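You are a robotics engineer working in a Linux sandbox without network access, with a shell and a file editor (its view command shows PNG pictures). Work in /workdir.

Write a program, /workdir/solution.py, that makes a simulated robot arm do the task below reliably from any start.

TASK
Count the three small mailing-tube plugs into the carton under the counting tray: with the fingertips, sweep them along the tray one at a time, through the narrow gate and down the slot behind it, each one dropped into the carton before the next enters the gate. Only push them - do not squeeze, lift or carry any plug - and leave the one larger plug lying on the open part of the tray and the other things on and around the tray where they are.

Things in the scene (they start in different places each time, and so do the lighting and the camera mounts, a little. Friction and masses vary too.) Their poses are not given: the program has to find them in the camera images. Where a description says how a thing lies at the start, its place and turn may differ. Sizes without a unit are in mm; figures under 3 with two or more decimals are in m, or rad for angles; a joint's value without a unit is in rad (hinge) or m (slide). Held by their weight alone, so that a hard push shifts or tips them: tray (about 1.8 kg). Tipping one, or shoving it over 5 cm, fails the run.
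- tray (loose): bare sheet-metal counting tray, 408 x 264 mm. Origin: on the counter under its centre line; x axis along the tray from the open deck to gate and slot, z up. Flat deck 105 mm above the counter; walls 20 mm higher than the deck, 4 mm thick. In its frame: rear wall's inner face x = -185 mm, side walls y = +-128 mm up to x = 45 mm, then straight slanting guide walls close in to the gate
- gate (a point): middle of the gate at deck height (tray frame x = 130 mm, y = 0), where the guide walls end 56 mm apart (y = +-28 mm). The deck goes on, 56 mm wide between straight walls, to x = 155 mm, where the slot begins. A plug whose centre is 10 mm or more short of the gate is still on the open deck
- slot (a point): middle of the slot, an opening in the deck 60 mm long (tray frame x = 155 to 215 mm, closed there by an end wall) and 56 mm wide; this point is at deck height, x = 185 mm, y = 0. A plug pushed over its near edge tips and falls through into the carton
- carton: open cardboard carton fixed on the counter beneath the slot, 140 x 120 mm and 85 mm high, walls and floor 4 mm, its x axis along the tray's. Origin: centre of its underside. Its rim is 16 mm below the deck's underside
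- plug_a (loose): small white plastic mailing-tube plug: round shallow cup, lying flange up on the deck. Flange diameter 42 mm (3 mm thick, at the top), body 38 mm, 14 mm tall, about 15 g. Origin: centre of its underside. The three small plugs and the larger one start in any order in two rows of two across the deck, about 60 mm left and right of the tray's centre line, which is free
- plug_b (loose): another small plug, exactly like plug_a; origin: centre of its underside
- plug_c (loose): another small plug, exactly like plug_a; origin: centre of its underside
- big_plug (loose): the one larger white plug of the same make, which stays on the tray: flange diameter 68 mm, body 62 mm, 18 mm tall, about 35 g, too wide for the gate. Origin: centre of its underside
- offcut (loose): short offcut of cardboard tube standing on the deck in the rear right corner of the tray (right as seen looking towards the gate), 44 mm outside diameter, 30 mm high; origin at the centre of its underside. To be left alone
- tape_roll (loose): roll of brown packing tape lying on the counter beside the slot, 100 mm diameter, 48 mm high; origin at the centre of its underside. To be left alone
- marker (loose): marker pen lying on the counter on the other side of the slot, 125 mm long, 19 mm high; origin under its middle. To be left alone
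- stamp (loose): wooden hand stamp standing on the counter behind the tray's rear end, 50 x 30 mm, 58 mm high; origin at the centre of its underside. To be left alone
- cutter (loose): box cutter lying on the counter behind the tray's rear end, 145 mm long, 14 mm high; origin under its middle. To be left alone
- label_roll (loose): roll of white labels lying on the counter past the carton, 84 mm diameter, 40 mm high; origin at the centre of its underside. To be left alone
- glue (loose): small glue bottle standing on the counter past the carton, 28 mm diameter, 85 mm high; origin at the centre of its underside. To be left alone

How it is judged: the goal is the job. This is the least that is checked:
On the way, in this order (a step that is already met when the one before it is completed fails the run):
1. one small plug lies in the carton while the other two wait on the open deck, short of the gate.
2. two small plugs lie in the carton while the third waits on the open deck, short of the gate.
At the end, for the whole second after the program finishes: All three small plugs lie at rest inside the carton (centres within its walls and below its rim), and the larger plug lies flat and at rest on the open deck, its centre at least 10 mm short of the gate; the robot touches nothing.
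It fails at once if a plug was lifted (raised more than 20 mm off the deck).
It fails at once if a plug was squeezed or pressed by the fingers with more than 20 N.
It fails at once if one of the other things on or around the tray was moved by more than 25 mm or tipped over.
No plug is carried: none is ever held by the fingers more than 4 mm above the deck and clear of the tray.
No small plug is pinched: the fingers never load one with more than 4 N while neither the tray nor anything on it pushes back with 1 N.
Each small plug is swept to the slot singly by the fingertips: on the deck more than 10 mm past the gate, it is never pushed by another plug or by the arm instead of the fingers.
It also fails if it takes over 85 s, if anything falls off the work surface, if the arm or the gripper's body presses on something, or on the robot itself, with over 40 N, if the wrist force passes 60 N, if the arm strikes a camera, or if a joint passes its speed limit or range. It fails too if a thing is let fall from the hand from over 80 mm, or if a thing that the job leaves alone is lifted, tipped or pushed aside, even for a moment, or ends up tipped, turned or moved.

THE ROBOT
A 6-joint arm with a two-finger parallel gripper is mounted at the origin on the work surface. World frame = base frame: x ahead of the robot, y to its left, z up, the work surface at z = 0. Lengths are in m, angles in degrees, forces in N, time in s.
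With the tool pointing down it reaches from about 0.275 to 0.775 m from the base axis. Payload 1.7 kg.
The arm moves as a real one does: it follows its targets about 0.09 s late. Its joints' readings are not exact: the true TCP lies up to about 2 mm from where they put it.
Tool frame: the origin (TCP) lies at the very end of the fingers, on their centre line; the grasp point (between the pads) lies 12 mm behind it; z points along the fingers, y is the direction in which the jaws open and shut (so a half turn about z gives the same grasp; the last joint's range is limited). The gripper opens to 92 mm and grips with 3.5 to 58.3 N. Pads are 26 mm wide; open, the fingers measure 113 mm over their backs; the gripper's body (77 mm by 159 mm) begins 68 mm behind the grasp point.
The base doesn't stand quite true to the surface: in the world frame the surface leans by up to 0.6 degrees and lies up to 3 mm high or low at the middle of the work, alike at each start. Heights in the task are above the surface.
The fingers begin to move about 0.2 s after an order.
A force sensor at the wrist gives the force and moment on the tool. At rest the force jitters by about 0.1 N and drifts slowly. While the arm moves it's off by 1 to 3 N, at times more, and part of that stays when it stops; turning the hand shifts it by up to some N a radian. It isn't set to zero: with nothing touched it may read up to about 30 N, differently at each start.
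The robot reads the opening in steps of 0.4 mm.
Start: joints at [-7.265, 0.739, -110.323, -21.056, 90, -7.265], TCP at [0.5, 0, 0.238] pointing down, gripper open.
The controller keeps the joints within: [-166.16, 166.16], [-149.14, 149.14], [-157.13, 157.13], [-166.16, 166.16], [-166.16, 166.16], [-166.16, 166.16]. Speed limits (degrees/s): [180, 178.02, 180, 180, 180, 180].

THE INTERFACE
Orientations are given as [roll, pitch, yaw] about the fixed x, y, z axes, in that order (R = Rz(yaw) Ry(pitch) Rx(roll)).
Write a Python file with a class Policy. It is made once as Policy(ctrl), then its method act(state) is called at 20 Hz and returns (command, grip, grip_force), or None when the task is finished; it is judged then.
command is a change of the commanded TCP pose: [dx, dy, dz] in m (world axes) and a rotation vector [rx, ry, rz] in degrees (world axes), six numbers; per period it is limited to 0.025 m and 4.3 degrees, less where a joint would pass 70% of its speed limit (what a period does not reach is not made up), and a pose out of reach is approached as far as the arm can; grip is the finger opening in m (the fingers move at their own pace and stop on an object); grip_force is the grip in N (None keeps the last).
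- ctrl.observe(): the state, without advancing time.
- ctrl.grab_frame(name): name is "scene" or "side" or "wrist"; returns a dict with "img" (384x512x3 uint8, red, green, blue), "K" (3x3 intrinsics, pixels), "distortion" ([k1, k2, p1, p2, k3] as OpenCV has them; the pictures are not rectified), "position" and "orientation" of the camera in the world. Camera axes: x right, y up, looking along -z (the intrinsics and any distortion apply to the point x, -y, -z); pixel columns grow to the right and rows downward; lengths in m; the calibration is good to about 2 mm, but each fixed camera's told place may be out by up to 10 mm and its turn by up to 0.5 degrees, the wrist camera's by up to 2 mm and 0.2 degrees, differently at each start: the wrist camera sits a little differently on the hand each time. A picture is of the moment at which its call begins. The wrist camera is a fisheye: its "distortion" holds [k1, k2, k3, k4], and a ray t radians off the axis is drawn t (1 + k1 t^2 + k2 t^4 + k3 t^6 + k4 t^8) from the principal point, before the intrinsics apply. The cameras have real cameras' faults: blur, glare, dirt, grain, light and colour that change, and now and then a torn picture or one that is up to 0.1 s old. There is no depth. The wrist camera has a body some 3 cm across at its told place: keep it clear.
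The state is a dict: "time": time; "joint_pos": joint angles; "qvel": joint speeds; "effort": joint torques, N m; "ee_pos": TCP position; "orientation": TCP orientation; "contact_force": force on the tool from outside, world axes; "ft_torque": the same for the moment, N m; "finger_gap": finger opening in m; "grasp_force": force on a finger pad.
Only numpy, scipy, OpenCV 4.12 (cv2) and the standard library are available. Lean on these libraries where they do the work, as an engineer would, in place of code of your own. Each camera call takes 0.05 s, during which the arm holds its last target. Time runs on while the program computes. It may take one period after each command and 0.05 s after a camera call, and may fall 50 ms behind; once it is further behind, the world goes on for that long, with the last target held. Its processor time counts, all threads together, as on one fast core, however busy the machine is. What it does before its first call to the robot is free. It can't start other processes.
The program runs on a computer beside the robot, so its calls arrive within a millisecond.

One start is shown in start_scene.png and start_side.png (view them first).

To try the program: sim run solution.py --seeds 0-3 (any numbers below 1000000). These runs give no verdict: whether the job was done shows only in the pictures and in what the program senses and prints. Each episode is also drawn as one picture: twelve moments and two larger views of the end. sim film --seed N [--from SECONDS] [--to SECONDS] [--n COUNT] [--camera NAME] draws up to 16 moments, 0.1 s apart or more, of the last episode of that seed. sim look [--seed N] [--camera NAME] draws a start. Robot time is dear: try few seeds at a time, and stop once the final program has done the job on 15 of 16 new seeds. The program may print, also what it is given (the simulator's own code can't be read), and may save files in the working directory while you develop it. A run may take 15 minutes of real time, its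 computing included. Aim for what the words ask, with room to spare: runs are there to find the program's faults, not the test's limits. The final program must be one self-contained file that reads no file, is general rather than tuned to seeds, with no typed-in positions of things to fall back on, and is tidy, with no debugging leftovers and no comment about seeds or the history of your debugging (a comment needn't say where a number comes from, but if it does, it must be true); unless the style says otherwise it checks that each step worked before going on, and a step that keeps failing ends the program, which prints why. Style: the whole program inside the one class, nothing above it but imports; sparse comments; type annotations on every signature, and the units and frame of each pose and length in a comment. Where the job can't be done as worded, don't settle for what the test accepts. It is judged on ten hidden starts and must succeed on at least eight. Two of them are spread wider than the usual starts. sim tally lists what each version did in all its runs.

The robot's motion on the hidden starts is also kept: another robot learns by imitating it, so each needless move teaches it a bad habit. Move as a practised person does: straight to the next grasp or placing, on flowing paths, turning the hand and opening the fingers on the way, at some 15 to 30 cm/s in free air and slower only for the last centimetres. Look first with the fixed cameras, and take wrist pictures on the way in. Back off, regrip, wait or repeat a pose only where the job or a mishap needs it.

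View /workdir/start_scene.png

View /workdir/start_side.png

```bash
cd /workdir; ls -la; sim --help; python3 -c "import numpy,scipy,cv2,sys;print(sys.version,numpy.__version__,scipy.__version__,cv2.__version__)"; nproc
```

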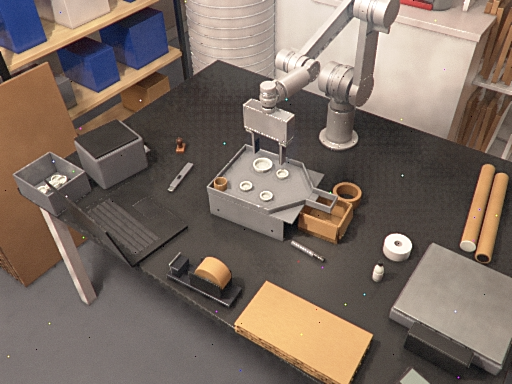

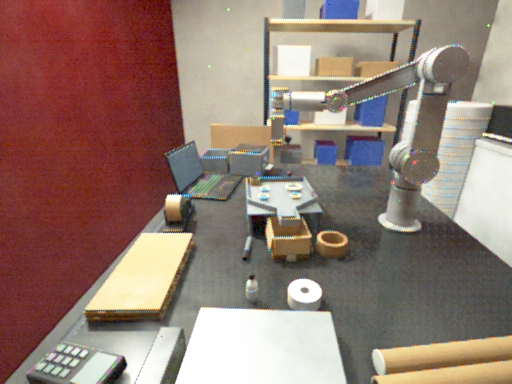

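```text
total 648
drwxr-xr-x  3 agent agent   4096 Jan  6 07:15 .
drwxr-xr-x 23 root  root    4096 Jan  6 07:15 ..
drwxr-xr-x  2 agent agent   4096 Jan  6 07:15 pics
-rw-r--r--  1 agent agent 345198 Jan  1  1970 start_scene.png
-rw-r--r--  1 agent agent 300189 Jan  1  1970 start_side.png
usage: sim [-h] {run,look,film,tally} ...

positional arguments:
  {run,look,film,tally}

options:
  -h, --help            show this help message and exit
3.13.15 (main, Aug  5 2026, 12:25:43) [GCC 15.3.0] 2.3.5 1.16.1 4.12.0
4
```

```bash
cd /workdir; for c in run look film tally; do sim $c --help; done; ls pics; sim tally
```

```text
usage: sim run [-h] [--seeds SEEDS] [--film] program

positional arguments:
  program

options:
  -h, --help     show this help message and exit
  --seeds SEEDS
  --film
usage: sim look [-h] [--seed SEED] [--camera CAMERA]

options:
  -h, --help       show this help message and exit
  --seed SEED
  --camera CAMERA
usage: sim film [-h] [--seed SEED] [--from START] [--to STOP] [--n N]
                [--camera CAMERA]

options:
  -h, --help       show this help message and exit
  --seed SEED
  --from START
  --to STOP
  --n N
  --camera CAMERA
usage: sim tally [-h] [program]

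positional arguments:
  program

options:
  -h, --help  show this help message and exit
no runs yet
```

```bash
cd /workdir; mkdir -p d; cat > probe.py <<'E'
import numpy as np, cv2, pickle, time, os
class Policy:
    def __init__(self, ctrl):
        self.c=ctrl; self.n=0
    def act(self, s):
        out={'s':s}
        for n in ['scene','side','wrist']:
            out[n]=[self.c.grab_frame(n) for _ in range(2)]
        i=len([f for f in os.listdir('/workdir/d') if f.startswith('p')])
        pickle.dump(out,open(f'/workdir/d/p{i}.pkl','wb'))
        print(s)
        for n in ['scene','side','wrist']:
            print(n,{k:v for k,v in out[n][0].items() if k!='img'})
        return None
E
sim run probe.py --seeds 0-3; ls d pics
```

```text
seed 0: ran (1.6 s)
  peaks (forces smoothed over 0.04 s; joint_speed as a share of its limit): {'wrist_N': 0.01, 'joint_speed': 0.0}
  printed:
    {'time': 0.0, 'joint_pos': array([  -7.26547702,    0.76192807, -110.35239502,  -21.03912679,
             90.00013791,   -7.26533462]), 'qvel': array([ 0.10720575, -0.06599857, -0.22177104, -0.06178086, -0.14561654,
           -0.01281164]), 'effort': array([ 1.41189809e-01, -1.74624860e+01,  1.30918253e+01, -3.17211948e+00,
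            2.99303274e-03,  3.04475784e-03]), 'ee_pos': array([4.99731768e-01, 4.13285740e-05, 2.37951352e-01]), 'orientation': array([-1.79990354e+02,  7.45751135e-02, -1.36207500e-04]), 'contact_force': array([  3.37915465,   6.38026411, -10.67963982]), 'ft_torque': array([ 0.1192016, -0.0878483, -0.0138946]), 'grasp_force': 0.0, 'finger_gap': 0.091821}
    scene {'K': array([[489.92      ,   0.        , 255.5       ],
           [  0.        , 489.92      , 189.47333333],
           [  0.        ,   0.        ,   1.        ]]), 'distortion': array([0.0297, 0.    , 0.    , 0.    , 0.    ]), 'position': array([1.4735977 , 0.712292  , 1.27006708]), 'orientation': array([ 4.52723767e+01, -9.21437619e-02,  1.27447666e+02])}
    side {'K': array([[277.776     ,   0.        , 269.65466667],
           [  0.        , 277.776     , 194.47066667],
           [  0.        ,   0.        ,   1.        ]]), 'distortion': array([0., 0., 0., 0., 0.]), 'position': array([0.49008656, 1.02483121, 0.5165899 ]), 'orientation': array([  67.59757081,   -1.03667634, -176.71892375])}
    wrist {'K': array([[212.116,   0.   , 252.668],
           [  0.   , 212.38 , 190.9  ],
           [  0.   ,   0.   ,   1.   ]]), 'distortion': array([-1.84e-02, -1.22e-03, -1.33e-03,  4.00e-05]), 'position': array([0.57312591, 0.00878502, 0.40035898]), 'orientation': array([-1.51586892e+01,  1.30732268e-02, -8.99363965e+01])}
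seed 1: ran (1.6 s)
  peaks (forces smoothed over 0.04 s; joint_speed as a share of its limit): {'wrist_N': 0.01, 'joint_speed': 0.0}
  printed:
    {'time': 0.0, 'joint_pos': array([  -7.26537274,    0.76202363, -110.35254044,  -21.03923058,
             90.00016737,   -7.26505881]), 'qvel': array([-0.04371453,  0.04038971, -0.18958234,  0.0199669 ,  0.27434751,
            0.1776151 ]), 'effort': array([ 1.42789896e-01, -1.74721617e+01,  1.30954772e+01, -3.17102370e+00,
            1.11467186e-02,  6.96453273e-03]), 'ee_pos': array([4.99731301e-01, 4.24137180e-05, 2.37949639e-01]), 'orientation': array([-1.79990307e+02,  7.47075229e-02, -3.07723943e-04]), 'contact_force': array([ 0.91850147, -6.1641083 , -2.75609164]), 'ft_torque': array([-0.01008616,  0.04476016, -0.09081683]), 'grasp_force': 0.0, 'finger_gap': 0.091821}
    scene {'K': array([[489.92      ,   0.        , 255.5       ],
           [  0.        , 489.92      , 189.47333333],
           [  0.        ,   0.        ,   1.        ]]), 'distortion': array([0.0297, 0.    , 0.    , 0.    , 0.    ]), 'position': array([1.47826967, 0.69166435, 1.22806338]), 'orientation': array([4.54451211e+01, 1.18618937e-01, 1.26445502e+02])}
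    side {'K': array([[277.776     ,   0.        , 269.65466667],
           [  0.        , 277.776     , 194.47066667],
           [  0.        ,   0.        ,   1.        ]]), 'distortion': array([0., 0., 0., 0., 0.]), 'position': array([0.48971268, 1.038879  , 0.5313608 ]), 'orientation': array([  67.19967676,    1.28392533, -177.98285666])}
    wrist {'K': array([[212.116,   0.   , 252.668],
           [  0.   , 212.38 , 190.9  ],
           [  0.   ,   0.   ,   1.   ]]), 'distortion': array([-1.84e-02, -1.22e-03, -1.33e-03,  4.00e-05]), 'position': array([0.57312576, 0.00878348, 0.4003591 ]), 'orientation': array([-1.51586892e+01,  1.30732268e-02, -8.99363965e+01])}
seed 2: ran (1.6 s)
  peaks (forces smoothed over 0.04 s; joint_speed as a share of its limit): {'wrist_N': 0.01, 'joint_speed': 0.0}
  printed:
    {'time': 0.0, 'joint_pos': array([  -7.26523239,    0.7620272 , -110.35247337,  -21.03913651,
             90.00005392,   -7.26497515]), 'qvel': array([-0.07093022, -0.09587031,  0.13556751,  0.10779261,  0.16859868,
           -0.17328693]), 'effort': array([ 1.41216316e-01, -1.74786658e+01,  1.30915369e+01, -3.17226658e+00,
            3.66255974e-03, -5.22179811e-03]), 'ee_pos': array([4.99731270e-01, 4.31947090e-05, 2.37949856e-01]), 'orientation': array([-1.79990416e+02,  7.47522124e-02, -2.51019108e-04]), 'contact_force': array([-0.25367407, -2.28180577, -9.18669854]), 'ft_torque': array([ 0.15830326, -0.01519438,  0.00060008]), 'grasp_force': 0.0, 'finger_gap': 0.091821}
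    scene {'K': array([[489.92      ,   0.        , 255.5       ],
           [  0.        , 489.92      , 189.47333333],
           [  0.        ,   0.        ,   1.        ]]), 'distortion': array([0.0297, 0.    , 0.    , 0.    , 0.    ]), 'position': array([1.49168827, 0.72150653, 1.25184957]), 'orientation': array([ 45.59379728,   1.37921775, 126.86874316])}
    side {'K': array([[277.776     ,   0.        , 269.65466667],
           [  0.        , 277.776     , 194.47066667],
           [  0.        ,   0.        ,   1.        ]]), 'distortion': array([0., 0., 0., 0., 0.]), 'position': array([0.48701383, 1.04547808, 0.55375658]), 'orientation': array([ 6.64021213e+01,  8.59265946e-02, -1.76218342e+02])}
    wrist {'K': array([[212.116,   0.   , 252.668],
           [  0.   , 212.38 , 190.9  ],
           [  0.   ,   0.   ,   1.   ]]), 'distortion': array([-1.84e-02, -1.22e-03, -1.33e-03,  4.00e-05]), 'position': array([0.57312642, 0.00878259, 0.4003588 ]), 'orientation': array([-1.51586892e+01,  1.30732268e-02, -8.99363965e+01])}
seed 3: ran (1.6 s)
  peaks (forces smoothed over 0.04 s; joint_speed as a share of its limit): {'wrist_N': 0.01, 'joint_speed': 0.0}
  printed:
    {'time': 0.0, 'joint_pos': array([  -7.26533352,    0.76200844, -110.35257752,  -21.03914836,
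             90.00030771,   -7.26511375]), 'qvel': array([-0.10687155,  0.11096098,  0.02066727,  0.15123616, -0.00675547,
           -0.12203578]), 'effort': array([ 1.35040632e-01, -1.74895934e+01,  1.30898746e+01, -3.16398846e+00,
            7.14446515e-03, -9.64847653e-04]), 'ee_pos': array([4.99730840e-01, 4.33676630e-05, 2.37949166e-01]), 'orientation': array([-1.79990155e+02,  7.47930409e-02, -2.13546411e-04]), 'contact_force': array([3.03633385, 0.04775808, 0.40068382]), 'ft_torque': array([-0.00659158, -0.04104541,  0.01072324]), 'grasp_force': 0.0, 'finger_gap': 0.091821}
    scene {'K': array([[489.92      ,   0.        , 255.5       ],
           [  0.        , 489.92      , 189.47333333],
           [  0.        ,   0.        ,   1.        ]]), 'distortion': array([0.0297, 0.    , 0.    , 0.    , 0.    ]), 'position': array([1.4922079 , 0.70698398, 1.25354778]), 'orientation': array([ 45.53162277,   0.97987327, 127.14034902])}
    side {'K': array([[277.776     ,   0.        , 269.65466667],
           [  0.        , 277.776     , 194.47066667],
           [  0.        ,   0.        ,   1.        ]]), 'distortion': array([0., 0., 0., 0., 0.]), 'position': array([0.46953518, 1.052542  , 0.51884844]), 'orientation': array([  69.34328123,   -0.26402962, -176.96111173])}
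    wrist {'K': array([[212.116,   0.   , 252.668],
           [  0.   , 212.38 , 190.9  ],
           [  0.   ,   0.   ,   1.   ]]), 'distortion': array([-1.84e-02, -1.22e-03, -1.33e-03,  4.00e-05]), 'position': array([0.57312568, 0.00878439, 0.40035911]), 'orientation': array([-1.51586892e+01,  1.30732268e-02, -8.99363965e+01])}
4 run
d:
p0.pkl
p1.pkl
p2.pkl
p3.pkl

pics:
```

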